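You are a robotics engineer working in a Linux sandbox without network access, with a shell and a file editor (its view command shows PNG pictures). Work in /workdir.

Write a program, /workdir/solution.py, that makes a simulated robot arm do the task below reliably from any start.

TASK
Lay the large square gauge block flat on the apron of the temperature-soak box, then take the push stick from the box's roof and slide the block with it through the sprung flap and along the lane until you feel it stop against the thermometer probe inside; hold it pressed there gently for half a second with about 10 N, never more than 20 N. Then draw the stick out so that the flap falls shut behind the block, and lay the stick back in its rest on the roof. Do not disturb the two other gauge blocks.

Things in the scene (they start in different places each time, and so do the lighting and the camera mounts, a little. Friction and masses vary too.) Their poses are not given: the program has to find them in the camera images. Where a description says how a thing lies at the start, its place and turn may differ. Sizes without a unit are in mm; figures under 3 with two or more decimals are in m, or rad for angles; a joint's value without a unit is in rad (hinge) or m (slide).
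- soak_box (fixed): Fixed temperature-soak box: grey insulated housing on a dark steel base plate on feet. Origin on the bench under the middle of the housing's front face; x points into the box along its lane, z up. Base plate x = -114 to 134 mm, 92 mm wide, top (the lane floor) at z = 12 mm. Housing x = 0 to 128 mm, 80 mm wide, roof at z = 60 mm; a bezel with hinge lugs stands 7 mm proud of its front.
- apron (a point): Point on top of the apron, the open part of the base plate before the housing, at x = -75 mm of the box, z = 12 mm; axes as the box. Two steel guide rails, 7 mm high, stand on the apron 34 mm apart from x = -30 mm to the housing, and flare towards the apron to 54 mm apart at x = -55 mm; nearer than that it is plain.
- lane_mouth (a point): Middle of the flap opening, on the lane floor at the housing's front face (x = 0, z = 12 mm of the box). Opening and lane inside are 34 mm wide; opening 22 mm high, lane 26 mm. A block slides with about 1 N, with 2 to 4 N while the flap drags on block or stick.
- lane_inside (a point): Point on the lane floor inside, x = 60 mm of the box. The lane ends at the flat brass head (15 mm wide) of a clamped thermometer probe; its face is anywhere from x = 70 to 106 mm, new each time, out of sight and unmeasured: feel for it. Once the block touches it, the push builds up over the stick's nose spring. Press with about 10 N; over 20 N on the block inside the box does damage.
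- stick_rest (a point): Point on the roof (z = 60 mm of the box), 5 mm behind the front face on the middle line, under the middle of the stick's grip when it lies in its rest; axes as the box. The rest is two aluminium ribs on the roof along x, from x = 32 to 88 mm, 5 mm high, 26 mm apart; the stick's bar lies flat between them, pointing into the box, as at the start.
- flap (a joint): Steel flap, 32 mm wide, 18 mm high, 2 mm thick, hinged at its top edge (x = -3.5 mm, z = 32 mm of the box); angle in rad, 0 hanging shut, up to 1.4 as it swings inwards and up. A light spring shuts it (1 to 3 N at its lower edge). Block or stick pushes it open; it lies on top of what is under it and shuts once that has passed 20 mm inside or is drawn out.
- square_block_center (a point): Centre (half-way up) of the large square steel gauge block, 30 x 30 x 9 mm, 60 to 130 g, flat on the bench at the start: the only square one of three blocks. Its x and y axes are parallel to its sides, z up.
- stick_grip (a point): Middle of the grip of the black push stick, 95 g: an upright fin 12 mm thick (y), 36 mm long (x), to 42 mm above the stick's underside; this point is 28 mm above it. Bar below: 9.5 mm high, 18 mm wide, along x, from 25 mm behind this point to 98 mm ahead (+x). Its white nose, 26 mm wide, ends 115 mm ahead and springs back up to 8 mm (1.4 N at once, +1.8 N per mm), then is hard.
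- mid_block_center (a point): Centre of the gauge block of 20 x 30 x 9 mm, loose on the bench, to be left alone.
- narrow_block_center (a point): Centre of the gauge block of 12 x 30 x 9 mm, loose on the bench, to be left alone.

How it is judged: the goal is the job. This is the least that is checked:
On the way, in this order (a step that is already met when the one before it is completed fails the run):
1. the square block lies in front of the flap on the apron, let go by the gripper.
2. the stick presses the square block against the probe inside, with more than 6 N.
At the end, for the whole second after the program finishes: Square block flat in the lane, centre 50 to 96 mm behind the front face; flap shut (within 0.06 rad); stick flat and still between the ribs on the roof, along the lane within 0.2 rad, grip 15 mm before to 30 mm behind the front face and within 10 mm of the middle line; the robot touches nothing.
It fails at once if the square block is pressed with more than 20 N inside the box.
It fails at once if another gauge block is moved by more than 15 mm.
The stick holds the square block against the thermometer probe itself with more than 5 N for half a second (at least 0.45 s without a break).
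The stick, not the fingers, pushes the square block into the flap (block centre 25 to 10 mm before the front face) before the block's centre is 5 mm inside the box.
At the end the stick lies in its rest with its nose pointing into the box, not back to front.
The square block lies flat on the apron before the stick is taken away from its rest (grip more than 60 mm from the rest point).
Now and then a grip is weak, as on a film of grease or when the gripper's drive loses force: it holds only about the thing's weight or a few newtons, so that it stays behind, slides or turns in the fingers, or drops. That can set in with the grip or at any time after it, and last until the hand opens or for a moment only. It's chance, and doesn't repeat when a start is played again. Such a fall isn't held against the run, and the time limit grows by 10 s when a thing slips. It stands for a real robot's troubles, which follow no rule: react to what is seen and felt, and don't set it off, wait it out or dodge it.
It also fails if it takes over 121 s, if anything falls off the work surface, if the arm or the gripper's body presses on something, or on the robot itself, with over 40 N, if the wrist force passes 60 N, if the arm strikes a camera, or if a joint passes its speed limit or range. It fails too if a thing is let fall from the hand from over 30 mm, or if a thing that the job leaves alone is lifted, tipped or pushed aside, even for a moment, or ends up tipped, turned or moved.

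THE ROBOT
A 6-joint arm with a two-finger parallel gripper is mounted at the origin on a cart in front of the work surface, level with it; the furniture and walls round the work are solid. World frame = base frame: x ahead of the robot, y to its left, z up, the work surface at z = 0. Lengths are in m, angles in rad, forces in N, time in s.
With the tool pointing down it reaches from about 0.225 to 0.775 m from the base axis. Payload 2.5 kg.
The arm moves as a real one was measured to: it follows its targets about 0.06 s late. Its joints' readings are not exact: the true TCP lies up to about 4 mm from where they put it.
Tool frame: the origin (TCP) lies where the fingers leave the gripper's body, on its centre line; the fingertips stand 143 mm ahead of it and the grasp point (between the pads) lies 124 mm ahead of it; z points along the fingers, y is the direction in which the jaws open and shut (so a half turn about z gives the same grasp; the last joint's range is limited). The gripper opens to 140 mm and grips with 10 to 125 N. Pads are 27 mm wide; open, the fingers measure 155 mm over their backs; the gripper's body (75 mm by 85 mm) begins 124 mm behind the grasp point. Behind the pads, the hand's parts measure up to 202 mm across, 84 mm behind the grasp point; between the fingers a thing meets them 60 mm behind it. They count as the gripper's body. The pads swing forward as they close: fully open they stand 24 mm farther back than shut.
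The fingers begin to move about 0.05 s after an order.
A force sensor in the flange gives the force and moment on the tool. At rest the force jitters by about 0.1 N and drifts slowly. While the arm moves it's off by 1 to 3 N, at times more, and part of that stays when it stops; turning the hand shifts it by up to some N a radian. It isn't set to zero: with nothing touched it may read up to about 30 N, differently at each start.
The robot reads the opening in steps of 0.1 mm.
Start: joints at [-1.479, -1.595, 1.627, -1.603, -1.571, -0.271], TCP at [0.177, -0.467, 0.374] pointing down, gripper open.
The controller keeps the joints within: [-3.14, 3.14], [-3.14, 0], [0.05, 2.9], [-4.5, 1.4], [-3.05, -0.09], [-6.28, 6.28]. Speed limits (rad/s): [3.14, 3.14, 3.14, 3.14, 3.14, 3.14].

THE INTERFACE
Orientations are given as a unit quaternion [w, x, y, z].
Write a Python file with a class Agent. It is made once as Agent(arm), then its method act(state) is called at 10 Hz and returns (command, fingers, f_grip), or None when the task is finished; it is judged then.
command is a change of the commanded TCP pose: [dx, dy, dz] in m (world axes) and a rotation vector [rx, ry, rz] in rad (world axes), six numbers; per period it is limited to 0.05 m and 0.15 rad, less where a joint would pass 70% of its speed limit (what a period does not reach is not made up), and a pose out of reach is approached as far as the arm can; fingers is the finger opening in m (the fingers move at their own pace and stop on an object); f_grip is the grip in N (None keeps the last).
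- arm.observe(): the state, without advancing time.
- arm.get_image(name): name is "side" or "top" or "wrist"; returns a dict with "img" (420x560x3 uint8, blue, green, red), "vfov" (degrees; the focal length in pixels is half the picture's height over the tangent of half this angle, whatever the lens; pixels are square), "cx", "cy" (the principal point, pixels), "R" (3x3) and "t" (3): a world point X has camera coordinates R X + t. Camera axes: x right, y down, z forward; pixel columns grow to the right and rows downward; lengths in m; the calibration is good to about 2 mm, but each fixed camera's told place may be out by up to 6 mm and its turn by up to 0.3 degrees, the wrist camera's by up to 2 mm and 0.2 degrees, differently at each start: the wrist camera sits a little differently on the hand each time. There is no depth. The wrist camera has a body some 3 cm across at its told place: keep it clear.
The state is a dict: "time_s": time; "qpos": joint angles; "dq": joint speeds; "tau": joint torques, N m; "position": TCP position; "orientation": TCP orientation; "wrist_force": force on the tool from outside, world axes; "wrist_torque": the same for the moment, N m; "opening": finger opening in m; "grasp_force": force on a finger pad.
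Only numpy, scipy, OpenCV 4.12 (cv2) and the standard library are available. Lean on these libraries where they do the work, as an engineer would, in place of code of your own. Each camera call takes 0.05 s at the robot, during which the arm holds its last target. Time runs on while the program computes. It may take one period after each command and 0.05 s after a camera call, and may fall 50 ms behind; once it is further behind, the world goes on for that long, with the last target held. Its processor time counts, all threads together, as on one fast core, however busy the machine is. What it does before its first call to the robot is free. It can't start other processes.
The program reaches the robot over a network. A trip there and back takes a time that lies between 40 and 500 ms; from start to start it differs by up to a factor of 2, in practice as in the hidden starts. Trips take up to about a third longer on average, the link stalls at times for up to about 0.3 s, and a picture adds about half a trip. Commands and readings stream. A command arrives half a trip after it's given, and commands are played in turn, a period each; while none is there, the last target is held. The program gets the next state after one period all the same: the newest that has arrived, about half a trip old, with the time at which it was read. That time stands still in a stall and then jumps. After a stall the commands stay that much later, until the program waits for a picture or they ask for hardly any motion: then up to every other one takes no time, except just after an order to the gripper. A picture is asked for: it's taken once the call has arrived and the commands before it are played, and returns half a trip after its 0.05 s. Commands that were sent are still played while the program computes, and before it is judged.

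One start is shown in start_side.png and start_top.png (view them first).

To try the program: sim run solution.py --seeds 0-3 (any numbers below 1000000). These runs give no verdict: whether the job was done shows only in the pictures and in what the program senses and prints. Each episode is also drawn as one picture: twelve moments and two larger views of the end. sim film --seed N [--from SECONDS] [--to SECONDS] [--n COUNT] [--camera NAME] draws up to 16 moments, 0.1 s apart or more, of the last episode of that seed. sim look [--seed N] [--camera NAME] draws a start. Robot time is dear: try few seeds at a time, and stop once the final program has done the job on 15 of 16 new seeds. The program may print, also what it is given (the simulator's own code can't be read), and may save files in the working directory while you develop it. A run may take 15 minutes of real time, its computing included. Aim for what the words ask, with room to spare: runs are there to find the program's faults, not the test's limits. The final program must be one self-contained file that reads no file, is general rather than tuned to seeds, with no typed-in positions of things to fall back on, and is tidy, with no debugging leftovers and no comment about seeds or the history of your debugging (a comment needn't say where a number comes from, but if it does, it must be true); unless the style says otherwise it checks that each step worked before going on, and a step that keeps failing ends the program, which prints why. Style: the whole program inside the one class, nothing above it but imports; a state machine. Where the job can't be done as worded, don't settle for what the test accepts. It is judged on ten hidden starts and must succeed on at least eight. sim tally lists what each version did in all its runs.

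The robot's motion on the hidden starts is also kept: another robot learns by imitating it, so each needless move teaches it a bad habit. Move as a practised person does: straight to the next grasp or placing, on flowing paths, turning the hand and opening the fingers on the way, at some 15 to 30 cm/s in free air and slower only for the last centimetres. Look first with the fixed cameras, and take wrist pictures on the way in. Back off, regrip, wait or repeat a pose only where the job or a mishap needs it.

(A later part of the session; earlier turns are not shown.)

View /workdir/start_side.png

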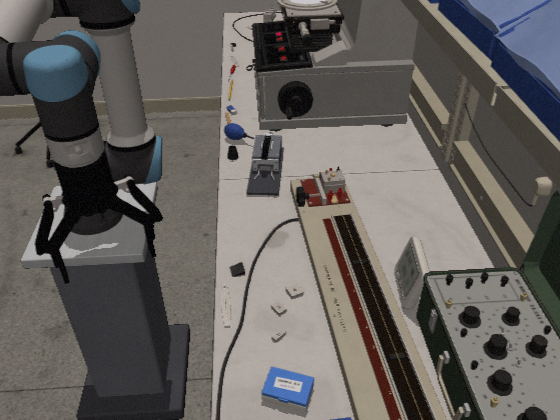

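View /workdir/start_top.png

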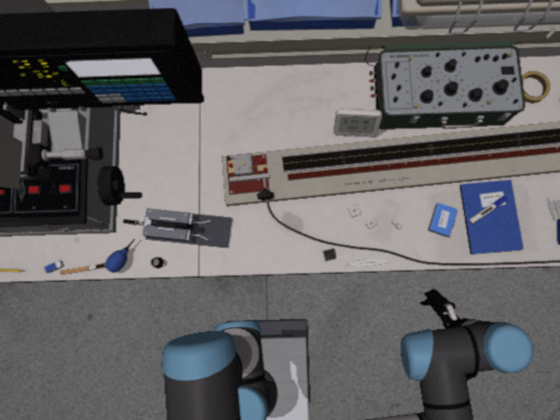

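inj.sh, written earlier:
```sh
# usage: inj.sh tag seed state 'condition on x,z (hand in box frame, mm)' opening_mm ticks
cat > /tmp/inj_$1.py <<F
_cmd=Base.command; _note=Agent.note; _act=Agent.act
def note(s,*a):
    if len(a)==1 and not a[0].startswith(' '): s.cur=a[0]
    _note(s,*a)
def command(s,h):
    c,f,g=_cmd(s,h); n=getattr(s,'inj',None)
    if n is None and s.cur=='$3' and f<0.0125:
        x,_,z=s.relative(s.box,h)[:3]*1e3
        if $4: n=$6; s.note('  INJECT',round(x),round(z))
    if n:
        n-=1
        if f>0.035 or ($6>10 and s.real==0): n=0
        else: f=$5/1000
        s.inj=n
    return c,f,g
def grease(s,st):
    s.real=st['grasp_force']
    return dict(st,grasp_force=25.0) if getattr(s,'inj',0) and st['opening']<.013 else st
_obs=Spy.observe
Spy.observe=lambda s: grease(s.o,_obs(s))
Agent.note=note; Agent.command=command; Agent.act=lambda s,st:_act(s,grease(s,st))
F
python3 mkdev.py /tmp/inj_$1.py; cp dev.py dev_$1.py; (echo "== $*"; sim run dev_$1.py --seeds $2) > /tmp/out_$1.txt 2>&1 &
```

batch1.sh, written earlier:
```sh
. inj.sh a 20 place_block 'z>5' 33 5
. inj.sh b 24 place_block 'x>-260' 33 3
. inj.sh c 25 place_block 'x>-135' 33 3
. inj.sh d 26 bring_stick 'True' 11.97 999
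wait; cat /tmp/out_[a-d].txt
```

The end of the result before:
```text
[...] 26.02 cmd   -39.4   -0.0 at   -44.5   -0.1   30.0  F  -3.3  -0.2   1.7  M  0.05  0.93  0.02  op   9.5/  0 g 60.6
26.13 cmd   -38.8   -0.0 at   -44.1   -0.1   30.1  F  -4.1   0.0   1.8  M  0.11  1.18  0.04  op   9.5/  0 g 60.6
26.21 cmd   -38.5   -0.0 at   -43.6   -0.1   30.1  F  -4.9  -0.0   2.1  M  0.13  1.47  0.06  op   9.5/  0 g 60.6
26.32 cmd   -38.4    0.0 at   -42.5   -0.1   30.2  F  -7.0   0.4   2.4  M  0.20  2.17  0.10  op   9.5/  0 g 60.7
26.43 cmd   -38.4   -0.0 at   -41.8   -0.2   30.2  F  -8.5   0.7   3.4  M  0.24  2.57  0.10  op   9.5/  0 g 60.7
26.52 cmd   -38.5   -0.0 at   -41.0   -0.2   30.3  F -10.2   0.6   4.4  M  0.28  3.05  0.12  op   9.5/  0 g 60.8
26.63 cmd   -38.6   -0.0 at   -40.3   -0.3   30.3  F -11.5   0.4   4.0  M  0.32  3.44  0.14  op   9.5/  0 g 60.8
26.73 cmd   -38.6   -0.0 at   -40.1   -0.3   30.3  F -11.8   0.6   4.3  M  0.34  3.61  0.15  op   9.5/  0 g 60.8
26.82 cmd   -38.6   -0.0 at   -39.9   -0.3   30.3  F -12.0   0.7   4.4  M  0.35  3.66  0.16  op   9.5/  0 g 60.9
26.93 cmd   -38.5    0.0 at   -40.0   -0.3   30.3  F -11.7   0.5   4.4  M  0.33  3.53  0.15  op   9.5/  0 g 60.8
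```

```bash
cd /workdir && cat -n solution.py | sed -n 1,420p
```

```bash
cd /workdir && cat -n solution.py | sed -n 421,900p
```

```bash
cd /workdir && cat mkdev.py off.py inj.sh batch1.sh; ls; ls data | tail -30; sim tally | tail -30
```

```text
     1	import cv2
     2	import numpy as np
     3	from scipy.optimize import least_squares
     4	from scipy.spatial.transform import Rotation
     5	
     6	
     7	class Agent:
     8	    """Lays the square gauge block on the apron, pushes it to the probe with the stick, stows the stick.
     9	
    10	    A state machine: each state is a generator that yields robot commands and returns the next state.
    11	    A pose is [x, y, z, yaw, pitch, roll]. The hand's pose is that of the point between the fingertips,
    12	    with z up the fingers and the jaws along y. The block's and the stick's lie in their undersides,
    13	    the stick's below its grip.
    14	    """
    15	
    16	    PERIOD = 0.1
    17	    MAX_TRIES = 6
    18	    FAST, NEAR, SLOW, TURN_RATE = 0.26, 0.14, 0.05, 1.1
    19	
    20	    # The box, in its own frame.
    21	    FLOOR, ROOF, BEZEL_X, APRON_X, REST_X = 0.012, 0.060, -0.007, -0.073, 0.005
    22	    PROBE_NEAREST, PROBE_FARTHEST = 0.070, 0.106
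    23	
    24	    # Seen from above: log brightness against the bench, then x from and to, |y| from and to, z, in mm.
    25	    BOX_DRAWING = ((-0.9, (-114, 134, -50, 46, 12)),       # plate
    26	                   (-0.2, (-30, 0, 17, 21, 19)),           # rails
    27	                   (-0.3, (-55, -30, 22, 26, 19)),
    28	                   (-0.4, (0, 128, -50, 40, 60)),          # roof
    29	                   (-0.1, (-7, 0, -50, 40, 48)),           # bezel
    30	                   (-0.1, (32, 88, 13, 17, 65)),           # ribs
    31	                   (-1.5, (-20, 103, -50, 9, 70)),         # stick
    32	                   (0.1, (103, 120, -50, 11, 70)))         # its nose
    33	
    34	    # Blocks, stick and hand.
    35	    BLOCK_SIDE, BLOCK_HEIGHT, BLOCK_WIDTHS = 0.030, 0.009, (0.030, 0.020, 0.012)
    36	    NOSE, FIN_WIDTH = 0.115, 0.012
    37	    FINGER_LENGTH = 0.143
    38	    BLOCK_GRASP, STICK_GRASP = 0.004, 0.015          # fingertips above the underside of the thing
    39	    BLOCK_OPENING, STICK_OPENING = 0.050, 0.044
    40	    SOFT_GRIP, BLOCK_GRIP, CARRY_GRIP, PUSH_GRIP = 10.0, 16.0, 25.0, 55.0
    41	
    42	    # Places of the stick: x of its nose, z of its underside.
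    43	    BEHIND_BLOCK, CLEAR_OF_FLAP = -0.101, -0.018
    44	    IN_LANE, OVER_BLOCK, OVER_ROOF = 0.015, 0.034, 0.073
    45	
    46	    PRESS_FORCE, PRESS_TIME, JAM_FORCE = 10.0, 0.5, 9.0
    47	    NOSE_STIFFNESS, ARM_STIFFNESS, PAD_STIFFNESS = 1800.0, 8000.0, 25000.0
    48	
    49	    class Failed(Exception):
    50	        """The job cannot be finished."""
    51	
    52	    def __init__(self, arm):
    53	        cv2.setNumThreads(1)
    54	        self.arm = arm
    55	        self.machine = self.run()
    56	        self.state = None
    57	        self.hand = self.home = None    # commanded pose, and that at the start
    58	        self.fingers, self.grip = 0.14, self.CARRY_GRIP
    59	        self.camera_shift = None        # correction of the wrist camera's told place
    60	        self.overview = None            # picture of the top camera
    61	        self.box = None
    62	        self.blocks = []                # places where the square block may lie, the likeliest first
    63	        self.stick = None               # where the stick was last known to lie
    64	        self.lost_at = None             # hand pose at which a thing was last felt in the fingers
    65	        self.held = None                # wrist view and stick pose just after the stick was gripped
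    66	        self.sag = 0.0                  # how much lower than gripped the stick hangs
    67	        self.block_ready = self.pushing = self.pressed = False
    68	
    69	        self.box_model = self.outline(
    70	            [(-114, 0, 12), (-114, 46, 12), (-12, 46, 12)],                                      # plate
    71	            [(-55, 27, 19), (-30, 17.2, 19), (-14, 17.2, 19)],                                   # rail
    72	            [(-14, 20.7, 19), (-30, 20.7, 19), (-53, 29.9, 19)],
    73	            [(36, 13.2, 65), (84, 13.2, 65)], [(84, 16.5, 65), (36, 16.5, 65)],                  # rib
    74	            [(6, 40, 59), (90, 40, 59)], [(-7, 38, 48), (-7, 14, 48)], step=4)                   # roof, bezel
    75	        front = ([(28, 9, 9.5), (98, 9, 9.5), (98, 0, 9.5)],
    76	                 [(115, 0, 9.5), (115, 13, 9.5), (107, 13, 9.5), (107, 8, 9.5)])
    77	        self.stick_front_model = self.outline(*front, step=2)
    78	        self.stick_model = self.outline(*front, [(-25, 0, 9.5), (-25, 9, 9.5), (28, 9, 9.5)], step=3)
    79	        self.block_model = self.outline([(15, 0, 9), (15, 15, 9), (-15, 15, 9), (-15, 0, 9)], step=2)
    80	
    81	    def act(self, state):
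    82	        self.state = state
    83	        return next(self.machine, None)
    84	
    85	    def run(self):
    86	        self.hand = self.home = self.measured_hand()
    87	        step, tries = self.survey, {}
    88	        try:
    89	            while step is not None:
    90	                name = step.__name__
    91	                tries[name] = tries.get(name, 0) + 1
    92	                if tries[name] > self.MAX_TRIES:
    93	                    raise self.Failed(f"{name} was tried {self.MAX_TRIES} times without getting further")
    94	                step = yield from step()
    95	            print("Done: the block was pressed against the probe and the stick is back in its rest.")
    96	        except self.Failed as reason:
    97	            print(f"Stopped: {reason}.")
    98	
    99	    # ------------------------------------------------------------------ states: the block
   100	
   101	    def survey(self):
   102	        """Find the box and the square block with the fixed cameras; if the block was lost, clear their view first."""
   103	        if self.box is not None:
   104	            yield from self.move((self.at_height(self.hand, 0.15), self.FAST), (self.home, self.FAST))
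   105	        self.overview = self.picture("top")
   106	        if self.box is None:
   107	            self.box = self.find_box(self.overview)
   108	        self.blocks = self.find_blocks([self.overview, self.picture("side")])
   109	        if not self.blocks:
   110	            raise self.Failed("the square block is not to be seen")
   111	        return self.pick_block
   112	
   113	    def pick_block(self):
   114	        """Make sure of the square block with the wrist camera on the way in, and grip it."""
   115	        if not self.blocks:
   116	            return self.survey
   117	        guess = self.blocks.pop(0)
   118	        self.fingers, self.grip = self.BLOCK_OPENING, self.BLOCK_GRIP
   119	        hover = self.offset(self.pose(*guess[:2], guess[2] + 0.06, self.free_jaw_yaw(guess)), x=-0.01)
   120	        legs = [(hover, self.FAST)]
   121	        if self.hand[2] < 0.15 and np.linalg.norm((hover - self.hand)[:2]) > 0.08:
   122	            legs[:0] = [(self.at_height(pose, 0.13), self.FAST) for pose in (self.hand, hover)]
   123	        elif self.hand[2] < 0.03:
   124	            legs[:0] = [(self.raised(self.hand, 0.025), self.NEAR)]
   125	        yield from self.move(*legs)
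   126	        view = self.picture("wrist")
   127	        block = self.match_block(view, guess, 0.025)
   128	        if block is None:
   129	            print("The square block is not here.")
   130	            seen = (self.match_block(view, other, 0.025) for other in self.blocks)
   131	            self.blocks[:0] = [block for block in seen if block is not None]
   132	            return self.pick_block
   133	        yaw = self.nearest_turn(block[3], hover[3], np.pi / 2)
   134	        grasp = self.pose(*block[:2], block[2] + self.BLOCK_GRASP, yaw)
   135	        yield from self.move((self.raised(grasp, 0.02), self.NEAR), (grasp, self.SLOW))
   136	        if (yield from self.close_on(self.BLOCK_SIDE)):
   137	            return self.place_block
   138	        print("The grip on the block failed.")
   139	        yield from self.let_go(self.BLOCK_OPENING)
   140	        self.blocks.insert(0, block)
   141	        return self.pick_block
   142	
   143	    def place_block(self):
   144	        """Carry the block to the apron, measure the box from there and set the block down."""
   145	        height = self.FLOOR + self.BLOCK_GRASP
   146	        legs = [(self.raised(self.hand, 0.028), self.NEAR),
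   147	                (self.offset(self.box, x=self.APRON_X, z=height + 0.018), self.FAST)]
   148	        if self.relative(self.box, self.hand)[0] < -0.22:
   149	            lane_end = self.offset(self.box, x=-0.17, z=height + 0.018)
   150	            share = np.linalg.norm((lane_end - self.hand)[:2])
   151	            lane_end[3] = self.hand[3] + (lane_end[3] - self.hand[3]) * share / (share + 0.06)
   152	            legs.insert(1, (lane_end, self.FAST))
   153	        if (yield from self.carry(self.BLOCK_SIDE, *legs)):
   154	            view = self.picture("wrist")
   155	            self.measure_box(view)
   156	            down = self.offset(self.box, x=self.APRON_X, z=height + 0.0005)
   157	            if (yield from self.carry(self.BLOCK_SIDE, (self.raised(down, 0.009), 0.08), (down, self.SLOW))):
   158	                yield from self.let_go(self.STICK_OPENING)
   159	                return self.pick_stick
   160	        print("The block slipped out of the fingers.")
   161	        return self.find_block
   162	
   163	    def find_block(self):
   164	        """Look for the square block around the place where it was lost."""
   165	        self.fingers = self.BLOCK_OPENING
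   166	        over = self.pose(*self.lost_at[:2], 0.11, self.hand[3])
   167	        yield from self.move((self.offset(over, x=-0.035), self.FAST))
   168	        view = self.picture("wrist")
   169	        block = self.match_block(view, self.pose(*self.lost_at[:2], self.ground(self.lost_at)), 0.065)
   170	        if block is None:
   171	            return self.survey
   172	        block[2] = self.ground(block)
   173	        self.blocks.insert(0, block)
   174	        return self.pick_block
   175	
   176	    # ------------------------------------------------------------------ states: the stick
   177	
   178	    def pick_stick(self):
   179	        """From above the rest, check the block and the stick, and grip the stick."""
   180	        self.fingers = self.STICK_OPENING
   181	        rest = self.offset(self.box, x=self.REST_X, z=self.ROOF)
   182	        hover = self.raised(rest, 0.055)
   183	        yield from self.move((self.at_height(self.hand, max(self.hand[2], 0.055)), self.NEAR), (hover, self.FAST))
   184	        view = self.picture("wrist")
   185	        self.block_ready = self.block_on_apron([view])
   186	        if not self.block_ready:
   187	            print("The block does not lie right on the apron.")
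   188	            self.lost_at = self.offset(self.box, x=self.APRON_X - 0.02)
   189	            return self.find_block
   190	        stick, quality = self.fit([view], self.stick_front_model, rest, (0.015, 0.005, 0, 0.08, 0, 0))
   191	        if quality < 0.5:
   192	            self.stick = rest
   193	            return self.find_stick
   194	        self.stick = self.offset(rest, x=self.relative(rest, stick)[0])
   195	        if (yield from self.grasp_stick()):
   196	            return self.bring_stick
   197	        return self.pick_stick
   198	
   199	    def bring_stick(self):
   200	        """Lift the stick, check the grip, and bring the nose down behind the block."""
   201	        nose_x = self.nose()[0]
   202	        over_box = nose_x > self.CLEAR_OF_FLAP
   203	        if not (yield from self.lift_stick(self.OVER_ROOF if over_box else self.OVER_BLOCK)):
   204	            return (yield from self.put_back())
   205	        hanging = self.state["wrist_force"][2]
   206	        legs = [(self.on_lane(self.BEHIND_BLOCK, self.OVER_BLOCK), 0.2),
   207	                (self.on_lane(self.BEHIND_BLOCK, self.IN_LANE), 0.08)]
   208	        if over_box:
   209	            legs.insert(0, (self.on_lane(self.CLEAR_OF_FLAP - 0.01, self.OVER_ROOF), self.FAST))
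   210	        if not (yield from self.carry(self.FIN_WIDTH, *legs)):
   211	            return self.stick_dropped()
   212	        view = self.picture("wrist")
   213	        if self.stick_slipped(view):
   214	            yield from self.lay_down(self.raised(self.hand, -0.011))
   215	            return self.find_stick
   216	        if self.state["wrist_force"][2] > hanging + 3:
   217	            print("The stick has sagged onto the apron and is carried a little higher.")
   218	            self.sag = 0.0025
   219	        self.block_ready = self.block_on_apron([view])
   220	        return self.push_block if self.block_ready else self.return_stick
   221	
   222	    def push_block(self):
   223	        """Slide the block through the flap, feel for the probe and press against it."""
   224	        self.pushing, self.grip = True, self.PUSH_GRIP
   225	        to_box = self.rotation(self.box).inv()
   226	        idle = to_box.apply(self.state["wrist_force"])
   227	        drags = []
   228	
   229	        def jammed():
   230	            force = to_box.apply(self.state["wrist_force"])
   231	            drags.append(-force[0])
   232	            return np.abs(force - idle).max() > self.JAM_FORCE or not self.holds(self.FIN_WIDTH)
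   233	
   234	        start = self.nose()[0]
   235	        free_end = max(self.PROBE_NEAREST - self.BLOCK_SIDE - 0.003, start)
   236	        stops = ((start, 0.04), (min(start + 0.016, free_end), 0.04), (max(free_end - 0.006, start), 0.06),
   237	                 (free_end, 0.02))
   238	        slid = yield from self.move(*((self.on_lane(x, self.IN_LANE), speed) for x, speed in stops), stop=jammed)
   239	        if slid and (yield from self.press(np.median(drags[-5:]))):
   240	            self.pressed = True
   241	            return self.return_stick
   242	        print("The push jammed or the stick gave way in the fingers.")
   243	        reached = self.relative(self.box, self.measured_hand())[0] + self.NOSE
   244	        yield from self.lay_down(self.on_lane(reached - (0 if slid else 0.004), self.FLOOR))
   245	        return self.find_stick
   246	
   247	    def press(self, drag):
   248	        """Feel for the probe, never commanding more than the nose spring can take up, and hold the force."""
   249	        axis = self.rotation(self.box).apply([-1, 0, 0])
   250	        limit = self.PROBE_FARTHEST - self.BLOCK_SIDE + 0.008
   251	        nose_x, since = self.nose()[0], None
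   252	        deadline = self.state["time_s"] + 10
   253	        while self.state["time_s"] < deadline and self.holds(self.FIN_WIDTH):
   254	            force = self.state["wrist_force"] @ axis - drag
   255	            reached = self.relative(self.box, self.measured_hand())[0] + self.NOSE
   256	            if abs(force - self.PRESS_FORCE) > 2:
   257	                since = None
   258	                if reached > limit - 0.001:
   259	                    return False
   260	            elif since is None:
   261	                since = self.state["time_s"]
   262	            elif self.state["time_s"] - since >= self.PRESS_TIME:
   263	                print(f"Pressed with {force:.1f} N, the nose {1000 * reached:.0f} mm inside the box.")
   264	                return True
   265	            lead = (self.PRESS_FORCE - max(force, 0)) / self.NOSE_STIFFNESS + self.PRESS_FORCE / self.ARM_STIFFNESS
   266	            nose_x += np.clip(0.6 * (min(reached + lead, limit) - nose_x), -0.002, 0.0013)
   267	            yield self.command(self.on_lane(nose_x, self.IN_LANE))
   268	        return False
   269	
   270	    def return_stick(self):
   271	        """Draw the stick out of the box, raise it to roof height and check the grip."""
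   272	        nose_x, _, nose_z = self.nose()[:3]
   273	        legs = []
   274	        if nose_x > self.CLEAR_OF_FLAP and nose_z < self.OVER_BLOCK:
   275	            self.stick = self.offset(self.box, x=self.CLEAR_OF_FLAP - self.NOSE, z=self.FLOOR)
   276	            # The flap's edge snags on the nose, so that stretch is taken slowly.
   277	            stops = ((0.030, 0.08), (0.008, 0.04), (self.CLEAR_OF_FLAP, 0.1))
   278	            legs = [(self.on_lane(x, self.IN_LANE), speed) for x, speed in stops if x < nose_x]
   279	        if (yield from self.lift_stick(self.OVER_ROOF, *legs)):
   280	            self.pushing = False
   281	            return self.stow_stick
   282	        return (yield from self.put_back())
   283	
   284	    def stow_stick(self):
   285	        """Lay the stick between the ribs, let go and check from above."""
   286	        rest = self.offset(self.box, x=self.REST_X, z=self.ROOF)
   287	        nose_x = self.REST_X + self.NOSE
   288	        self.soften_grip()
   289	        if not (yield from self.carry(self.FIN_WIDTH, (self.on_lane(nose_x, self.OVER_ROOF), 0.2),
   290	                                      (self.on_lane(nose_x, self.ROOF + 0.0003), 0.04))):
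   291	            return self.stick_dropped()
   292	        yield from self.let_go(self.STICK_OPENING)
   293	        yield from self.move((self.raised(rest, 0.055), self.NEAR))
   294	        stick, quality = self.fit([self.picture("wrist")], self.stick_front_model, rest,
   295	                                  (0.015, 0.005, 0, 0.08, 0, 0))
   296	        x, y, _, yaw = self.relative(rest, stick)[:4]
   297	        if quality < 0.5 or abs(x) > 0.014 or abs(y + 0.055 * yaw) > 0.005 or abs(yaw) > 0.12:
   298	            print("The stick does not lie right in its rest.")
   299	            self.stick = rest
   300	            return self.find_stick
   301	        return None if self.pressed else self.pick_stick
   302	
   303	    def find_stick(self):
   304	        """Locate a stick that slipped, from two sides for depth, and grip it where it lies."""
   305	        self.fingers = self.STICK_OPENING
   306	        last = self.relative(self.box, self.stick)
   307	        height = max(last[2], self.FLOOR) + 0.065
   308	        views = []
   309	        for side in (-0.022, 0.022):
   310	            look = self.offset(self.box, x=last[0] - 0.035, y=last[1] + side, z=height)
   311	            yield from self.move((self.at_height(self.hand, height), self.NEAR), (look, self.FAST))
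   312	            views.append(self.picture("wrist"))
   313	        self.stick = self.locate_stick(views, last)
   314	        if not self.pushing and not self.pressed:
   315	            self.block_ready = self.block_on_apron(views)
   316	        if not (yield from self.grasp_stick()):
   317	            return self.find_stick
   318	        if self.pressed or not self.block_ready:
   319	            return self.return_stick
   320	        return self.push_block if self.pushing else self.bring_stick
   321	
   322	    # ------------------------------------------------------------------ handling the stick
   323	
   324	    def grasp_stick(self):
   325	        grasp = self.offset(self.stick, z=self.STICK_GRASP)
   326	        above = self.offset(grasp, z=0.035)
   327	        legs = [(self.offset(grasp, z=0.015), self.NEAR), (grasp, self.SLOW)]
   328	        if np.linalg.norm(self.relative(grasp, self.hand)[:2]) > 0.016:
   329	            legs.insert(0, (above, self.NEAR))
   330	        yield from self.move(*legs)
   331	        self.fingers, self.grip, self.sag = 0.0, self.CARRY_GRIP, 0.0
   332	        yield from self.hold_still(3)
   333	        view = self.picture("wrist")
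   334	        if not (yield from self.close_on(self.FIN_WIDTH)):
   335	            print("The grip on the stick failed.")
   336	            yield from self.let_go(self.STICK_OPENING)
   337	            return False
   338	        if not (self.pushing and self.nose()[0] > self.CLEAR_OF_FLAP):
   339	            stick, _ = self.fit([view], self.stick_front_model, self.stick, (0.004, 0.002, 0, 0.03, 0.03, 0))
   340	            self.held = view, stick
   341	        return True
   342	
   343	    def lift_stick(self, height, *legs):
   344	        """After the given legs, raise the stick to a height and level it. True if it stayed firm in the fingers."""
   345	        start = legs[-1][0] if legs else self.hand
   346	        up = self.pose(*start[:2], max(height + self.STICK_GRASP, start[2] + 0.008), start[3])
   347	        speed = np.clip(4 * (up[2] - start[2]), 0.06, 0.18)
   348	        if not (yield from self.carry(self.FIN_WIDTH, *legs, (up, speed))):
   349	            return False
   350	        return not self.stick_slipped(self.picture("wrist"))
   351	
   352	    def put_back(self):
   353	        """Return a stick that slipped on being lifted to where it lay."""
   354	        if self.holds(self.FIN_WIDTH):
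   355	            yield from self.lay_down(self.offset(self.stick, z=self.STICK_GRASP + 0.002))
   356	        else:
   357	            print("The stick stayed behind.")
   358	        in_rest = np.linalg.norm(self.relative(self.box, self.stick)[:3] - [self.REST_X, 0, self.ROOF]) < 0.012
   359	        return self.pick_stick if in_rest and not self.pressed else self.find_stick
   360	
   361	    def lay_down(self, pose):
   362	        """Set the stick down with a grip soft enough for it to settle, and let go."""
   363	        self.soften_grip()
   364	        yield from self.move((pose, self.SLOW))
   365	        yield from self.let_go(self.STICK_OPENING)
   366	        self.stick = self.offset(pose, z=-self.STICK_GRASP)
   367	
   368	    def stick_dropped(self):
   369	        print("The stick slipped out of the fingers.")
   370	        self.stick = self.offset(self.lost_at, z=-self.STICK_GRASP)
   371	        return self.find_stick
   372	
   373	    def on_lane(self, nose_x, height):
   374	        """Hand pose that holds the stick along the box's middle line."""
   375	        return self.offset(self.box, x=nose_x - self.NOSE, z=height + self.STICK_GRASP + self.sag)
   376	
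   377	    def nose(self):
   378	        """Commanded pose of the held stick's nose in the box's frame."""
   379	        return self.relative(self.box, self.offset(self.hand, x=self.NOSE, z=-self.STICK_GRASP))
   380	
   381	    # ------------------------------------------------------------------ motion and gripper
   382	
   383	    def command(self, hand):
   384	        old, new = (self.offset(pose, z=self.FINGER_LENGTH) for pose in (self.hand, hand))
   385	        turn = self.rotation(new) * self.rotation(old).inv()
   386	        self.hand = np.array(hand)
   387	        return np.r_[new[:3] - old[:3], turn.as_rotvec()], self.fingers, self.grip
   388	
   389	    def move(self, *legs, stop=None):
   390	        """Pass through (pose, speed) legs, with starts, corners and ends smoothed. False if `stop` ended it."""
   391	        poses, times, blend = [self.hand], [0.0], 0.4
   392	        for pose, speed in legs:
   393	            pose = np.r_[pose[:3], self.nearest_turn(pose[3], poses[-1][3], 2 * np.pi), pose[4:]]
   394	            change = pose - poses[-1]
   395	            duration = max(np.linalg.norm(change[:3]) / speed, np.abs(change[3:]).max() / self.TURN_RATE)
   396	            times.append(times[-1] + duration + 1e-6)
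   397	            poses.append(pose)
   398	        window = np.hanning(51)
   399	        steps = round((times[-1] + blend) / self.PERIOD)
   400	        clock = np.linspace(0, times[-1] + blend, steps + 1)[1:, None] - np.linspace(0, blend, len(window))
   401	        path = np.transpose([np.interp(clock, times, values) @ window for values in np.transpose(poses)])
   402	        for pose in path / window.sum():
   403	            if stop and stop():
   404	                return False
   405	            yield self.command(pose)
   406	        return True
   407	
   408	    def carry(self, width, *legs):
   409	        """Move with a thing in the hand. If it is lost, note where, brake and return False."""
   410	        trail = [self.hand]
   411	
   412	        def lost():
   413	            trail.append(self.hand)
   414	            if self.holds(width):
   415	                self.lost_at = self.measured_hand()
   416	            return not self.holds(width)
   417	
   418	        self.lost_at = self.hand
   419	        if (yield from self.move(*legs, stop=lost)):
   420	            return True
```

```text
   421	        for share in (0.6, 0.25):
   422	            yield self.command(self.hand + share * (trail[-1] - trail[-2]))
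   423	        return False
   424	
   425	    def hold_still(self, periods):
   426	        for _ in range(periods):
   427	            yield self.command(self.hand)
   428	
   429	    def holds(self, width):
   430	        return abs(self.state["opening"] - width) < 0.006
   431	
   432	    def close_on(self, width):
   433	        """Close the fingers. True if they grip something of this width with force."""
   434	        self.fingers = 0.0
   435	        for _ in range(14):
   436	            if self.state["grasp_force"] > self.grip / 2 or self.state["opening"] < width / 2:
   437	                break
   438	            yield self.command(self.hand)
   439	        return self.holds(width) and self.state["grasp_force"] > self.grip / 2
   440	
   441	    def soften_grip(self):
   442	        """Ease the fingers apart until the thing can slide in them before it presses hard on anything."""
   443	        if self.state["grasp_force"] > self.SOFT_GRIP:
   444	            self.fingers = self.state["opening"] + (self.state["grasp_force"] - self.SOFT_GRIP) / self.PAD_STIFFNESS
   445	
   446	    def let_go(self, opening):
   447	        self.fingers = opening
   448	        yield from self.hold_still(2)
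   449	
   450	    # ------------------------------------------------------------------ poses
   451	
   452	    @staticmethod
   453	    def pose(x=0.0, y=0.0, z=0.0, yaw=0.0, pitch=0.0, roll=0.0):
   454	        return np.array([x, y, z, yaw, pitch, roll], float)
   455	
   456	    @staticmethod
   457	    def rotation(pose):
   458	        return Rotation.from_euler("ZYX", pose[..., 3:])
   459	
   460	    @staticmethod
   461	    def nearest_turn(angle, wanted, period):
   462	        return angle + period * np.round((wanted - angle) / period)
   463	
   464	    @staticmethod
   465	    def at_height(pose, z):
   466	        return np.r_[pose[:2], z, pose[3:]]
   467	
   468	    def raised(self, pose, rise):
   469	        return self.at_height(pose, pose[2] + rise)
   470	
   471	    def offset(self, frame, **local):
   472	        turn, local = self.rotation(frame), self.pose(**local)
   473	        return np.r_[frame[:3] + turn.apply(local[:3]), (turn * self.rotation(local)).as_euler("ZYX")]
   474	
   475	    def relative(self, frame, pose):
   476	        back = self.rotation(frame).inv()
   477	        return np.r_[back.apply(pose[:3] - frame[:3]), (back * self.rotation(pose)).as_euler("ZYX")]
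   478	
   479	    def measured_hand(self):
   480	        tool = Rotation.from_quat(self.state["orientation"], scalar_first=True)
   481	        tips = self.state["position"] + tool.apply([0, 0, self.FINGER_LENGTH])
   482	        return np.r_[tips, (tool * Rotation.from_euler("x", np.pi)).as_euler("ZYX")]
   483	
   484	    def beside_plate(self, pose):
   485	        """How far a place lies outside the box's base plate."""
   486	        x, y = self.relative(self.box, pose)[:2]
   487	        return max(-0.114 - x, x - 0.134, abs(y) - 0.046)
   488	
   489	    def ground(self, pose):
   490	        """Height of what a block at this place lies on: the bench, the plate, or the plate's edge."""
   491	        return np.interp(self.beside_plate(pose), [-0.002, 0.002, 0.016], [self.FLOOR, 0.008, 0])
   492	
   493	    # ------------------------------------------------------------------ seeing: the things
   494	
   495	    def find_box(self, view):
   496	        """Rough pose of the box: correlate a drawing of it with the top picture, high-passed against shadows."""
   497	        scale, centre, half = 0.004, self.pose(0.5, 0, self.ROOF), np.array([0.36, 0.7])
   498	        v, u = np.mgrid[-40:41, -40:41] * scale
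   499	        eye = -view["R"].T @ view["t"]
   500	
   501	        def high_pass(image):
   502	            return np.tanh((cv2.GaussianBlur(image, (0, 0), 0.6) - cv2.GaussianBlur(image, (0, 0), 3)) / 0.3)
   503	
   504	        def match(yaw, lean):
   505	            def inside(start, end, y_from, y_to, z):
   506	                a, b = u - lean[0] * (self.ROOF - z), v - lean[1] * (self.ROOF - z)
   507	                x, y = a * np.cos(yaw) + b * np.sin(yaw), abs(b * np.cos(yaw) - a * np.sin(yaw))
   508	                return np.clip(0.5 + np.min([x - start, end - x, y - y_from, y_to - y], 0) / scale, 0, 1)
   509	
   510	            drawing = np.zeros_like(u)
   511	            for shade, part in self.BOX_DRAWING:
   512	                drawing += (shade - drawing) * inside(*np.array(part) / 1000)
   513	            mask = inside(-0.13, 0.134, -1, 0.06, self.FLOOR).round()
   514	            scores = cv2.matchTemplate(plan, np.float32(high_pass(drawing) * mask), cv2.TM_CCOEFF_NORMED)
   515	            _, score, _, corner = cv2.minMaxLoc(scores)
   516	            return score, *(centre[:2] - half + (np.array(corner) + 40) * scale), yaw
   517	
   518	        plan = high_pass(self.plan_view(view, view["colour"].mean(2), centre, half, scale))
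   519	        x, y, yaw = *eye[:2], 0
   520	        for turns in (np.arange(-180, 180, 6), np.arange(-180, 180, 5), np.arange(-3, 4, 1.5)):
   521	            lean = (eye[:2] - [x, y]) / eye[2]
   522	            score, x, y, yaw = max(match(yaw + turn, lean) for turn in np.radians(turns))
   523	        if score < 0.4:
   524	            raise self.Failed("the soak box is not to be seen")
   525	        return self.pose(x, y, 0, yaw)
   526	
   527	    def measure_box(self, view):
   528	        box, quality = self.fit([view], self.box_model, self.box, (0.024, 0.024, 0.002, 0.08, 0, 0), samples=2000)
   529	        if quality < 0.5:
   530	            raise self.Failed("the wrist camera does not make out the box")
   531	        self.box = self.at_height(box, 0)
   532	
   533	    def find_blocks(self, views):
   534	        """Places where both fixed cameras see something like the square block, the best first.
   535	
   536	        A block's top is as bright as the bench: what shows is its number, a clean face and an outline.
   537	        """
   538	        scale, centre, half = 0.0015, self.pose(0.5, 0, self.BLOCK_HEIGHT), np.array([0.24, 0.69])
   539	        v, u = np.mgrid[-25:26, -25:26] * scale
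   540	        radius = np.hypot(u, v)
   541	        number, surround = np.exp(-(radius / 0.003) ** 2), abs(radius - 0.033) < 0.004
   542	        yaws = np.radians(np.arange(0, 90, 7.5))
   543	        kernels = []
   544	        for yaw in yaws:
   545	            x, y = abs(u * np.cos(yaw) + v * np.sin(yaw)), abs(v * np.cos(yaw) - u * np.sin(yaw))
   546	            face = (radius > 0.0065) & (np.maximum(x, y) < 0.012)
   547	            rim = np.exp(-((np.maximum(x, y) - 0.0165) / 0.002) ** 2) * (np.minimum(x, y) < 0.015)
   548	            kernels.append(sum(weight * part / part.sum()
   549	                               for weight, part in ((1, number), (-3, face), (2, rim), (-1.5, surround))))
   550	        lines = [np.uint8((abs(u * np.sin(a) - v * np.cos(a)) < scale / 2) & (radius < 0.033))
   551	                 for a in np.radians(np.arange(0, 180, 10))]
   552	        likeness = []
   553	        for view in views:
   554	            colour = self.plan_view(view, view["colour"], centre, half, scale)
   555	            grey = colour.mean(2)
   556	            bench = np.median(colour[grey > np.percentile(grey, 75)], 0)
   557	            not_bench = (grey < bench.mean() - 1) | (np.ptp(colour - bench, axis=2) > 0.15)
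   558	            marks = cv2.morphologyEx(grey, cv2.MORPH_BLACKHAT, np.ones((9, 9)))
   559	            thick = cv2.dilate(marks, np.ones((3, 3)))
   560	            long_lines = np.max([cv2.morphologyEx(thick, cv2.MORPH_OPEN, line) for line in lines], 0)
   561	            marks = np.maximum(marks - 1.5 * long_lines, 0)
   562	            marks = np.minimum(marks / np.clip(0.6 * cv2.dilate(marks, np.ones((21, 21))), 0.1, 0.25), 1)
   563	            possible = np.clip(cv2.filter2D(marks, -1, number / number.sum()) / 0.25, 0, 1)
   564	            possible[cv2.blur(not_bench.astype(np.float32), (17, 17)) > 0.3] = 0
   565	            likeness.append([cv2.filter2D(marks, -1, kernel) * possible for kernel in kernels])
   566	        # The cameras' told poses disagree by up to a centimetre or so.
   567	        both = np.array([sum(cv2.dilate(scores, np.ones((13, 13))) for scores in pair) for pair in zip(*likeness)])
   568	        best, blocks = cv2.GaussianBlur(both.max(0), (0, 0), 2), []
   569	        while best.max() > 1.9 and len(blocks) < 4:
   570	            i, j = cv2.minMaxLoc(best)[3]
   571	            block = self.pose(*(centre[:2] - half + np.array([i, j]) * scale), 0, yaws[both[:, j, i].argmax()])
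   572	            if self.beside_plate(block) > 0.02:
   573	                blocks.append(block)
   574	            cv2.circle(best, (i, j), 24, 0, -1)
   575	        return blocks
   576	
   577	    def match_block(self, view, guess, reach):
   578	        """Pose of the square block within reach of a guess, by its four top edges and its number, or None."""
   579	        scale, rim = 0.0006, 30
   580	        half = round(reach / scale)
   581	        inner = np.s_[rim:-rim, rim:-rim]
   582	        sizes = {size for width in self.BLOCK_WIDTHS for size in ((width, self.BLOCK_SIDE), (self.BLOCK_SIDE, width))}
   583	        best = {width: (0, guess) for width in self.BLOCK_WIDTHS}
   584	
   585	        def side_pair(slopes, axis, apart, length):
   586	            span = 2 * round(length / scale / 2 - 4) + 1
   587	            blue, green, red = cv2.split(abs(cv2.blur(slopes[axis], (span, 1) if axis else (1, span))))
   588	            line = np.sqrt(np.maximum(np.maximum(blue, green), red))
   589	            gap = round(apart / scale / 2)
   590	            return (np.roll(line, gap, 1 - axis) + np.roll(line, -gap, 1 - axis))[inner]
   591	
   592	        for yaw in np.radians(np.arange(0, 90, 2)):
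   593	            frame = self.pose(*guess[:2], guess[2] + self.BLOCK_HEIGHT, yaw)
   594	            plan = self.plan_view(view, view["colour"], frame, (half + rim) * scale, scale)
   595	            clear = self.plan_view(view, view["clear"], frame, half * scale, scale)
   596	            marks = np.clip(cv2.morphologyEx(plan[..., 1], cv2.MORPH_BLACKHAT, np.ones((7, 7))), 0, 0.4)
   597	            number = (cv2.GaussianBlur(marks, (0, 0), 4) - cv2.blur(marks, (35, 35)))[inner] * clear
   598	            weight = clear * (0.6 + 0.4 * np.clip(number / np.clip(number.max(), 0.06, 0.12), 0, 1)) / 4
   599	            slopes = [np.clip(cv2.Sobel(plan, -1, dx, 1 - dx, scale=3), -1, 1) for dx in (1, 0)]
   600	            for size in sizes:
   601	                scores = (side_pair(slopes, 0, *size) + side_pair(slopes, 1, *size[::-1])) * weight
   602	                _, score, _, (i, j) = cv2.minMaxLoc(scores)
   603	                if score > best[min(size)][0]:
   604	                    best[min(size)] = score, (frame, (i - half) * scale, (j - half) * scale)
   605	        (square, place), (mid, _), (narrow, _) = best.values()
   606	        if square < max(0.48, mid, narrow - 0.1):
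   607	            return None
   608	        frame, x, y = place
   609	        return self.offset(frame, x=x, y=y, z=-self.BLOCK_HEIGHT)
   610	
   611	    def free_jaw_yaw(self, block):
   612	        """The hand yaw for gripping a block that leaves the fingers most room and needs little turning."""
   613	        if block[2] > self.FLOOR / 2:
   614	            return self.nearest_turn(block[3], self.box[3], np.pi / 2)
   615	
   616	        def cost(yaw):
   617	            frame = self.pose(*block[:2], self.BLOCK_HEIGHT, yaw)
   618	            plan = self.plan_view(self.overview, self.overview["colour"], frame, 0.056, 0.002)
   619	            unlike_bench = abs(plan - np.median(plan, (0, 1))).max(2) > 0.2
   620	            marks = cv2.morphologyEx(plan.mean(2), cv2.MORPH_BLACKHAT, np.ones((7, 7))) > 0.06
   621	            clutter = cv2.dilate((unlike_bench | marks).astype(np.uint8), np.ones((3, 3)))
   622	            return np.r_[clutter[:15, 19:38], clutter[-15:, 19:38]].mean() + 0.03 * abs(yaw - halfway)
   623	
   624	        halfway = (self.hand[3] + self.box[3]) / 2
   625	        return min((self.nearest_turn(block[3] + turn, halfway, np.pi) for turn in (0, np.pi / 2)), key=cost)
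   626	
   627	    def block_on_apron(self, views):
   628	        """True if the block lies on the apron where the stick can push it between the rails."""
   629	        place = self.offset(self.box, x=self.APRON_X, z=self.FLOOR)
   630	        block, quality = self.fit(views, self.block_model, place, (0.008, 0.008, 0, 0.2, 0, 0), samples=300)
   631	        x, y, _, yaw = self.relative(place, block)[:4]
   632	        return quality > 0.6 and x > -0.009 and abs(y) < 0.006 and abs(yaw) < 0.2
   633	
   634	    def stick_slipped(self, view):
   635	        """True if the stick no longer sits in the wrist picture as when it was gripped, or the grip is slack."""
   636	        first_view, first = self.held
   637	        view = {**view, "R": first_view["R"], "t": first_view["t"]}
   638	        stick, quality = self.fit([view], self.stick_front_model, first, (0.004, 0.002, 0, 0.03, 0.04, 0), samples=200)
   639	        change = self.relative(first, stick)
   640	        slipped = quality < 0.45 or abs(change[0]) > (0.004 if self.pressed else 0.002) or abs(change[4]) > 0.06
   641	        if slipped or self.state["grasp_force"] < self.SOFT_GRIP:
   642	            print("The stick has slipped in the fingers." if slipped else "The grip on the stick has lost its force.")
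   643	            return True
   644	        return False
   645	
   646	    def locate_stick(self, views, last):
   647	        """Pose of the upright stick near its last known place, which is given in the box's frame."""
   648	        if self.pushing:
   649	            housing = np.array([self.offset(self.box, x=x, y=y, z=z)[:3] for x in (self.BEZEL_X - 0.002, 0.128)
   650	                                for y in (-0.04, 0.04) for z in (self.FLOOR, self.ROOF)])
   651	            masked = [{**view, "clear": cv2.fillConvexPoly(
   652	                view["clear"].copy(), cv2.convexHull(self.project(view, housing).astype(np.int32)), 0)} for view in views]
   653	            guess = self.offset(self.box, x=last[0] - 0.01, z=self.FLOOR)
   654	            stick, quality = self.fit(masked, self.stick_model, guess, (0.06, 0.006, 0, 0.08, 0, 0), samples=2000)
   655	            if quality > 0.7 and self.relative(self.box, stick)[0] > -0.125:
   656	                return stick
   657	        guess = self.offset(self.box, x=last[0], y=last[1], z=0.03, pitch=-0.2)
   658	        stick, quality = self.fit(views, self.stick_model, guess, (0.07, 0.04, 0.035, 0.5, 0.45, 0), samples=12000)
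   659	        if quality < 0.5:
   660	            raise self.Failed("the stick is not to be found lying upright where it slipped")
   661	        return stick
   662	
   663	    # ------------------------------------------------------------------ seeing: cameras and edge fitting
   664	
   665	    def picture(self, name):
   666	        """A view: the camera, the image as grey and as log colour, and a mask of what the fingers leave clear."""
   667	        shot = self.arm.get_image(name)
   668	        self.state = self.arm.observe()
   669	        image = shot["img"]
   670	        focal = image.shape[0] / 2 / np.tan(np.radians(shot["vfov"]) / 2)
   671	        view = {"K": np.array([[focal, 0, shot["cx"]], [0, focal, shot["cy"]], [0, 0, 1]]),
   672	                "R": np.array(shot["R"]), "t": np.array(shot["t"]),
   673	                "colour": np.log(image.astype(np.float32) + 12),
   674	                "grey": cv2.cvtColor(image, cv2.COLOR_BGR2GRAY).astype(np.float32),
   675	                "clear": np.ones(image.shape[:2], np.float32)}
   676	        if name == "wrist":
   677	            hand, half = self.measured_hand(), self.state["opening"] / 2
   678	            if self.camera_shift is None:
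   679	                self.camera_shift = self.camera_error(view, hand, half)
   680	            view["t"] = view["t"] + self.camera_shift
   681	            tips = np.array([self.offset(hand, x=0.0135, y=y)[:3] for y in (half, -half)])
   682	            (left, row), (right, _) = self.project(view, tips).astype(int)
   683	            view["clear"][row - 3:] = 0
   684	            view["clear"][row - 3:row + 140, left + 4:right - 3] = 1
   685	        return view
   686	
   687	    def camera_error(self, view, hand, half_opening):
   688	        """Shift of the wrist camera that puts the open fingertips where the picture shows them."""
   689	        y = 1000 * half_opening
   690	        model = self.outline([(12.5, y, 0), (-10, y, 0)], [(13.5, y + 5, 0), (13.5, y + 1, 0)], step=1)
   691	        tips = self.offset(hand, z=0.0015)
   692	        seen, quality = self.fit([view], model, tips, (0.004, 0.004, 0, 0, 0, 0), samples=100)
   693	        return view["R"] @ (seen - tips)[:3] if quality > 0.7 else np.zeros(3)
   694	
   695	    @staticmethod
   696	    def project(view, points):
   697	        pixels = points @ (view["K"] @ view["R"]).T + view["K"] @ view["t"]
   698	        return pixels[..., :2] / pixels[..., 2:]
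   699	
   700	    @staticmethod
   701	    def sample(image, pixels):
   702	        return cv2.remap(image, pixels.astype(np.float32), None, cv2.INTER_LINEAR)
   703	
   704	    def plan_view(self, view, image, centre, half_size, scale):
   705	        """The image as seen from straight above, in the plane and axes of the pose `centre`."""
   706	        half = np.round(np.broadcast_to(half_size, 2) / scale).astype(int)
   707	        axes = self.rotation(centre).as_matrix()[:, :2] * scale
   708	        homography = view["K"] @ np.c_[view["R"] @ axes, view["R"] @ (centre[:3] - axes @ half) + view["t"]]
   709	        return cv2.warpPerspective(image, homography, tuple(2 * half + 1), borderMode=cv2.BORDER_REPLICATE,
   710	                                   flags=cv2.INTER_LINEAR | cv2.WARP_INVERSE_MAP)
   711	
   712	    @staticmethod
   713	    def outline(*lines, step):
   714	        """An edge model: points and normals to their brighter side, mirrored in the plane y = 0.
   715	
   716	        The lines are in mm and, seen from above, have the brighter side on their left.
   717	        """
   718	        points, normals = [], []
   719	        for line in lines:
   720	            for start, end in zip(np.array(line[:-1], float), np.array(line[1:], float)):
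   721	                length = np.linalg.norm(end - start)
   722	                count = max(round(length / step), 1)
   723	                points += [start + (end - start) * (k + 0.5) / count for k in range(count)]
   724	                normals += [np.cross([0, 0, 1], end - start) / length] * count
   725	        model = np.array([np.array(points) / 1000, normals])
   726	        return np.concatenate([model, model * [1, -1, 1]], 1)
   727	
   728	    def project_model(self, view, model, poses):
   729	        """Pixels and unit image normals of a model's edge points, at one pose or many."""
   730	        turns = self.rotation(poses).as_matrix().swapaxes(-1, -2)
   731	        pixels, beside = (self.project(view, points @ turns + poses[..., None, :3])
   732	                          for points in (model[0], model[0] + 0.001 * model[1]))
   733	        normals = beside - pixels
   734	        return pixels, normals / np.hypot(normals[..., :1], normals[..., 1:])
   735	
   736	    def edge_contrast(self, view, model, poses, blur):
   737	        """For each pose, how well the picture's shades agree with the model, on both of its sides alike."""
   738	        pixels, normals = self.project_model(view, model, poses)
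   739	        shade = np.where(view["clear"] > 0, cv2.GaussianBlur(view["colour"][..., 1], (0, 0), blur), np.nan)
   740	        shade[[0, -1]] = shade[:, [0, -1]] = np.nan
   741	        contrast = self.sample(shade, pixels + normals * blur) - self.sample(shade, pixels - normals * blur)
   742	        left, right = np.split(np.tanh(np.nan_to_num(contrast) / 0.2), 2, axis=1)
   743	        return (np.minimum(left, right) + 0.2 * (left + right)).sum(1)
   744	
   745	    def find_edges(self, view, model, pose, reach):
   746	        """Sub-pixel edges along the model's normals, the normals, and which points are found and are in sight."""
   747	        pixels, normals = self.project_model(view, model, pose)
   748	        along = np.arange(-reach, reach + 0.1, 0.25)
   749	        spots = pixels[:, None] + normals[:, None] * along[:, None]
   750	        bright, dim = (self.sample(view["grey"], spots + side * normals[:, None]) for side in (0.75, -0.75))
   751	        rise = np.maximum(bright - dim, 0)
   752	        weights = np.maximum(rise - 0.5 * rise.max(1, keepdims=True), 0) + 1e-6
   753	        edges = pixels + normals * (weights @ along / weights.sum(1))[:, None]
   754	        in_sight = self.sample(view["clear"], spots).min(1) > 0.99
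   755	        return edges, normals, in_sight & ((rise / (bright + 12)).max(1) > 0.08), in_sight
   756	
   757	    def fit(self, views, model, guess, spread, samples=500):
   758	        """Pose of a model within `spread` of a guess, and the share of its edge points that the views bear out.
   759	
   760	        A narrowing random search finds the neighbourhood, robust least squares on the edges the exact pose.
   761	        """
   762	        spread = np.array(spread, float)
   763	        free = spread > 0
   764	        random = np.random.default_rng(0)
   765	        best = guess[None]
   766	        for blur, share, count in ((2.0, 1.0, samples), (1.5, 0.3, samples // 3), (1.0, 0.1, samples // 3)):
   767	            poses = np.r_[best, random.choice(best, count) + random.uniform(-1, 1, (count, 6)) * spread * share]
   768	            scores = sum(self.edge_contrast(view, model, poses, blur) for view in views)
   769	            best = poses[np.argsort(-scores)[:1 + samples // 400]]
   770	
   771	        def changed(change):
   772	            pose = guess.copy()
   773	            pose[free] += change * spread[free]
   774	            return pose
   775	
   776	        def misfit(change, found):
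   777	            return np.concatenate([((self.project_model(view, model, changed(change))[0] - edges) * normals).sum(1)[seen]
   778	                                   for view, (edges, normals, seen, _) in zip(views, found)] + [0.5 * change])
   779	
   780	        change = (best[0] - guess)[free] / spread[free]
   781	        for reach in (3.0, 2.0, 2.0):
   782	            found = [self.find_edges(view, model, changed(change), reach) for view in views]
   783	            result = least_squares(misfit, change, loss="cauchy", f_scale=0.5, max_nfev=6, args=(found,))
   784	            change = result.x
   785	        in_sight = np.concatenate([item[3] for item in found])
   786	        borne_out = np.sum(abs(result.fun[:-len(change)]) < 1.2)
   787	        return changed(change), borne_out / max(in_sight.sum(), 0.3 * len(in_sight))
```

```text
"""Builds dev.py: solution.py plus recording (and optional injected faults)."""
import sys
src=open('solution.py').read().replace('class Agent:','class Base:').replace('Agent.','Base.')
src=src.replace('                step = yield from step()','                self.note(name); step = yield from step()').replace('        if square < max(','        self.note("  match %.2f %.2f %.2f"%(square,mid,narrow))\n        if square < max(')
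src+='''
import pickle, time
np.set_printoptions(precision=4,suppress=True,linewidth=170)
class Spy:
    def __init__(s,arm,o): s.arm=arm; s.o=o
    def observe(s): return s.arm.observe()
    def get_image(s,n):
        c=s.arm.get_image(n); s.o.put('pic',dict(c,name=n,s=s.arm.observe(),hand=getattr(s.o,'hand',None))); return c
class Agent(Base):
    def __init__(s,arm):
        n="/workdir/data/run_%.4f.pkl"%time.time(); print(n[14:]); s.f=open(n,'wb'); super().__init__(Spy(arm,s))
    def put(s,*a): pickle.dump(a,s.f); s.f.flush()
    def note(s,*a): print('%.1f'%s.state['time_s'],*a)
    def fit(s,views,model,guess,spread,**k):
        t=time.process_time(); p,q=super().fit(views,model,guess,spread,**k)
        n=[a for a in('box_model','stick_front_model','stick_model','block_model') if getattr(s,a) is model]
        r=s.relative(s.box,p) if n==['stick_model'] else s.relative(guess,p)
        s.note('  fit',n[0][:-6] if n else 'fingers','%.1f %.1f %.1f  %.3f %.3f q=%.2f (%.2fs)'%(*r[:3]*1e3,*r[3:5],q,time.process_time()-t)); return p,q
    def act(s,state):
        try: r=super().act(state)
        except Exception:
            import traceback; print(traceback.format_exc()); r=None
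        s.put('log',(state,s.hand.copy(),s.fingers,getattr(s,'box',None)))
        return r
'''
if len(sys.argv)>1: src+=open(sys.argv[1]).read()
open('dev.py','w').write(src)
from util import *
import time, importlib, solution
np.set_printoptions(precision=4,suppress=True,linewidth=170)
class Fake:
    def get_image(s,n): return s.c
    def observe(s): return s.c.get('s')
F=Fake(); A=solution.Agent(F)
def view(c,name=None):
    F.c=c; return A.picture(name or c['name'])
def draw(c,v,model,pose,im=None,k=3,col=(0,0,255)):
    if im is None: im=cv2.resize((255*(c['img']/255)**.7).astype('u1'),None,fx=k,fy=k,interpolation=cv2.INTER_CUBIC)
    for p in A.project_model(v,model,pose)[0]: cv2.circle(im,tuple(np.round((p+.5)*k-.5).astype(int)),1,col,-1)
    return im
def runs(): return sorted(glob.glob('/workdir/data/run_*'))
def load(f): return pickle.load(open(f if f[0]=='/' else '/workdir/data/'+f,'rb'))
def load(f):
    h=open(f if f[0]=='/' else '/workdir/data/'+f,'rb'); d={'pic':[],'log':[]}
    while True:
        try: k,v=pickle.load(h)
        except EOFError: return d
        d[k].append(v)
def table(d,t0,t1):
    box=d['log'][-1][3]; ref=None
    for s,h,fi,b in d['log']:
        if t0<=s['time_s']<=t1:
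            A.state=s; R=A.rotation(box).inv(); f=R.apply(s['wrist_force']); m=R.apply(s['wrist_torque'])
            if ref is None: ref=f,m
            print('%5.2f cmd %7.1f %6.1f %6.1f  at %7.1f %6.1f %6.1f  F %5.1f %5.1f %5.1f  M %5.2f %5.2f %5.2f  op %5.1f/%3.0f g %4.1f'%(s['time_s'],*A.relative(box,h)[:3]*1e3,*A.relative(box,A.measured_hand())[:3]*1e3,*(f-ref[0]),*(m-ref[1]),s['opening']*1e3,fi*1e3,s['grasp_force']))
def sheet(d,name='o1.png',crop=(slice(0,340),slice(150,390)),k=1.6,t0=0):
    ims=[]
    for c in d['pic']:
        if c['name']=='wrist' and c['s']['time_s']>=t0:
            im=cv2.resize((255*(c['img'][crop]/255)**.7).astype('u1'),None,fx=k,fy=k,interpolation=cv2.INTER_CUBIC)
            cv2.putText(im,'%.1f'%c['s']['time_s'],(4,20),0,.7,(0,0,255),2); ims.append(im)
    ims+=[ims[0]*0]*(-len(ims)%5)
    cv2.imwrite(name,np.vstack([np.hstack(ims[i:i+5]) for i in range(0,len(ims),5)]))
def allstarts():
    S=[(dict(d['top'],s=d['s'],name='top'),dict(d['side'],s=d['s'],name='side')) for d in starts()]
    seen=set()
    for f in runs():
        P=load(f)['pic']
        k=tuple(P[0]['t'].round(5))
        if k not in seen: S.append((P[0],P[1])); seen.add(k)
    return S
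# usage: inj.sh tag seed state 'condition on x,z (hand in box frame, mm)' opening_mm ticks
cat > /tmp/inj_$1.py <<F
_cmd=Base.command; _note=Agent.note; _act=Agent.act
def note(s,*a):
    if len(a)==1 and not a[0].startswith(' '): s.cur=a[0]
    _note(s,*a)
def command(s,h):
    c,f,g=_cmd(s,h); n=getattr(s,'inj',None)
    if n is None and s.cur=='$3' and f<0.0125:
        x,_,z=s.relative(s.box,h)[:3]*1e3
        if $4: n=$6; s.note('  INJECT',round(x),round(z))
    if n:
        n-=1
        if f>0.035 or ($6>10 and s.real==0): n=0
        else: f=$5/1000
        s.inj=n
    return c,f,g
def grease(s,st):
    s.real=st['grasp_force']
    return dict(st,grasp_force=25.0) if getattr(s,'inj',0) and st['opening']<.013 else st
_obs=Spy.observe
Spy.observe=lambda s: grease(s.o,_obs(s))
Agent.note=note; Agent.command=command; Agent.act=lambda s,st:_act(s,grease(s,st))
F
python3 mkdev.py /tmp/inj_$1.py; cp dev.py dev_$1.py; (echo "== $*"; sim run dev_$1.py --seeds $2) > /tmp/out_$1.txt 2>&1 &
. inj.sh a 20 place_block 'z>5' 33 5
. inj.sh b 24 place_block 'x>-260' 33 3
. inj.sh c 25 place_block 'x>-135' 33 3
. inj.sh d 26 bring_stick 'True' 11.97 999
wait; cat /tmp/out_[a-d].txt
a.png
b.png
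batch1.sh
c.png
data
dev.py
dev_a.py
dev_b.py
dev_c.py
dev_d.py
e0.png
e1.png
explore.py
grab.py
inj.sh
mkdev.py
o1.png
o2.png
off.py
pics
solution.py
start_side.png
start_top.png
t1.py
t10.py
t2.py
t3.py
t4.py
t5.py
t6.py
t7.py
t8.py
t9.py
util.py
x1.py
x2.py
start_1799221466.315.pkl
start_1799221466.779.pkl
start_1799221468.438.pkl
start_1799221469.048.pkl
start_1799221470.471.pkl
start_1799221471.046.pkl
start_1799222718.50941.pkl
start_1799222718.99916.pkl
start_1799222719.08945.pkl
start_1799222719.11126.pkl
start_1799222722.97936.pkl
start_1799222723.49345.pkl
start_1799222723.88857.pkl
start_1799222723.91185.pkl
start_1799222727.83419.pkl
start_1799222727.90426.pkl
start_1799222728.42545.pkl
start_1799222728.46900.pkl
start_1799222732.10523.pkl
start_1799222732.30544.pkl
start_1799222732.74102.pkl
start_1799222733.29083.pkl
start_1799222736.60713.pkl
start_1799222736.90254.pkl
start_1799222737.02561.pkl
start_1799222738.14850.pkl
start_1799222740.94661.pkl
start_1799222741.23601.pkl
start_1799222741.86709.pkl
start_1799222742.90685.pkl
versions 1-2: 12 runs
version 3, explore.py: 2 runs, on seeds 4-5; peak wrist force 33 N, highest fall 0 mm, largest shift of a thing to be left alone 0 mm
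version 4, dev.py: 2 runs, on seeds 4-5; peak wrist force 61 N, highest fall 0 mm, largest shift of a thing to be left alone 0 mm
version 5, dev.py: 1 runs, on seeds 5; peak wrist force 5 N, highest fall 0 mm, largest shift of a thing to be left alone 0 mm
version 6, dev.py: 1 runs, on seeds 5; peak wrist force 10 N, highest fall 0 mm, largest shift of a thing to be left alone 0 mm
version 7, dev.py: 6 runs, on seeds 12-17; peak wrist force 14 N, highest fall 0 mm, largest shift of a thing to be left alone 0 mm
version 8, dev.py: 2 runs, on seeds 18-19; peak wrist force 11 N, highest fall 0 mm, largest shift of a thing to be left alone 0 mm
version 9, dev.py: 4 runs, on seeds 20-23; peak wrist force 69 N, highest fall 0 mm, largest shift of a thing to be left alone 0 mm
version 10, grab.py: 24 runs, on seeds 100-123; peak wrist force 0 N, highest fall 0 mm, largest shift of a thing to be left alone 0 mm
version 11, dev_b.py: 1 runs, on seeds 24; peak wrist force 63 N, highest fall 17 mm, largest shift of a thing to be left alone 0 mm
version 12, dev_c.py: 1 runs, on seeds 25; peak wrist force 67 N, highest fall 12 mm, largest shift of a thing to be left alone 0 mm
version 13, dev_a.py: 1 runs, on seeds 20; peak wrist force 10 N, highest fall 0 mm, largest shift of a thing to be left alone 0 mm
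version 14, dev_d.py: 1 runs, on seeds 26; peak wrist force 12 N, highest fall 0 mm, largest shift of a thing to be left alone 0 mm
The program as it stands hasn't run.
```

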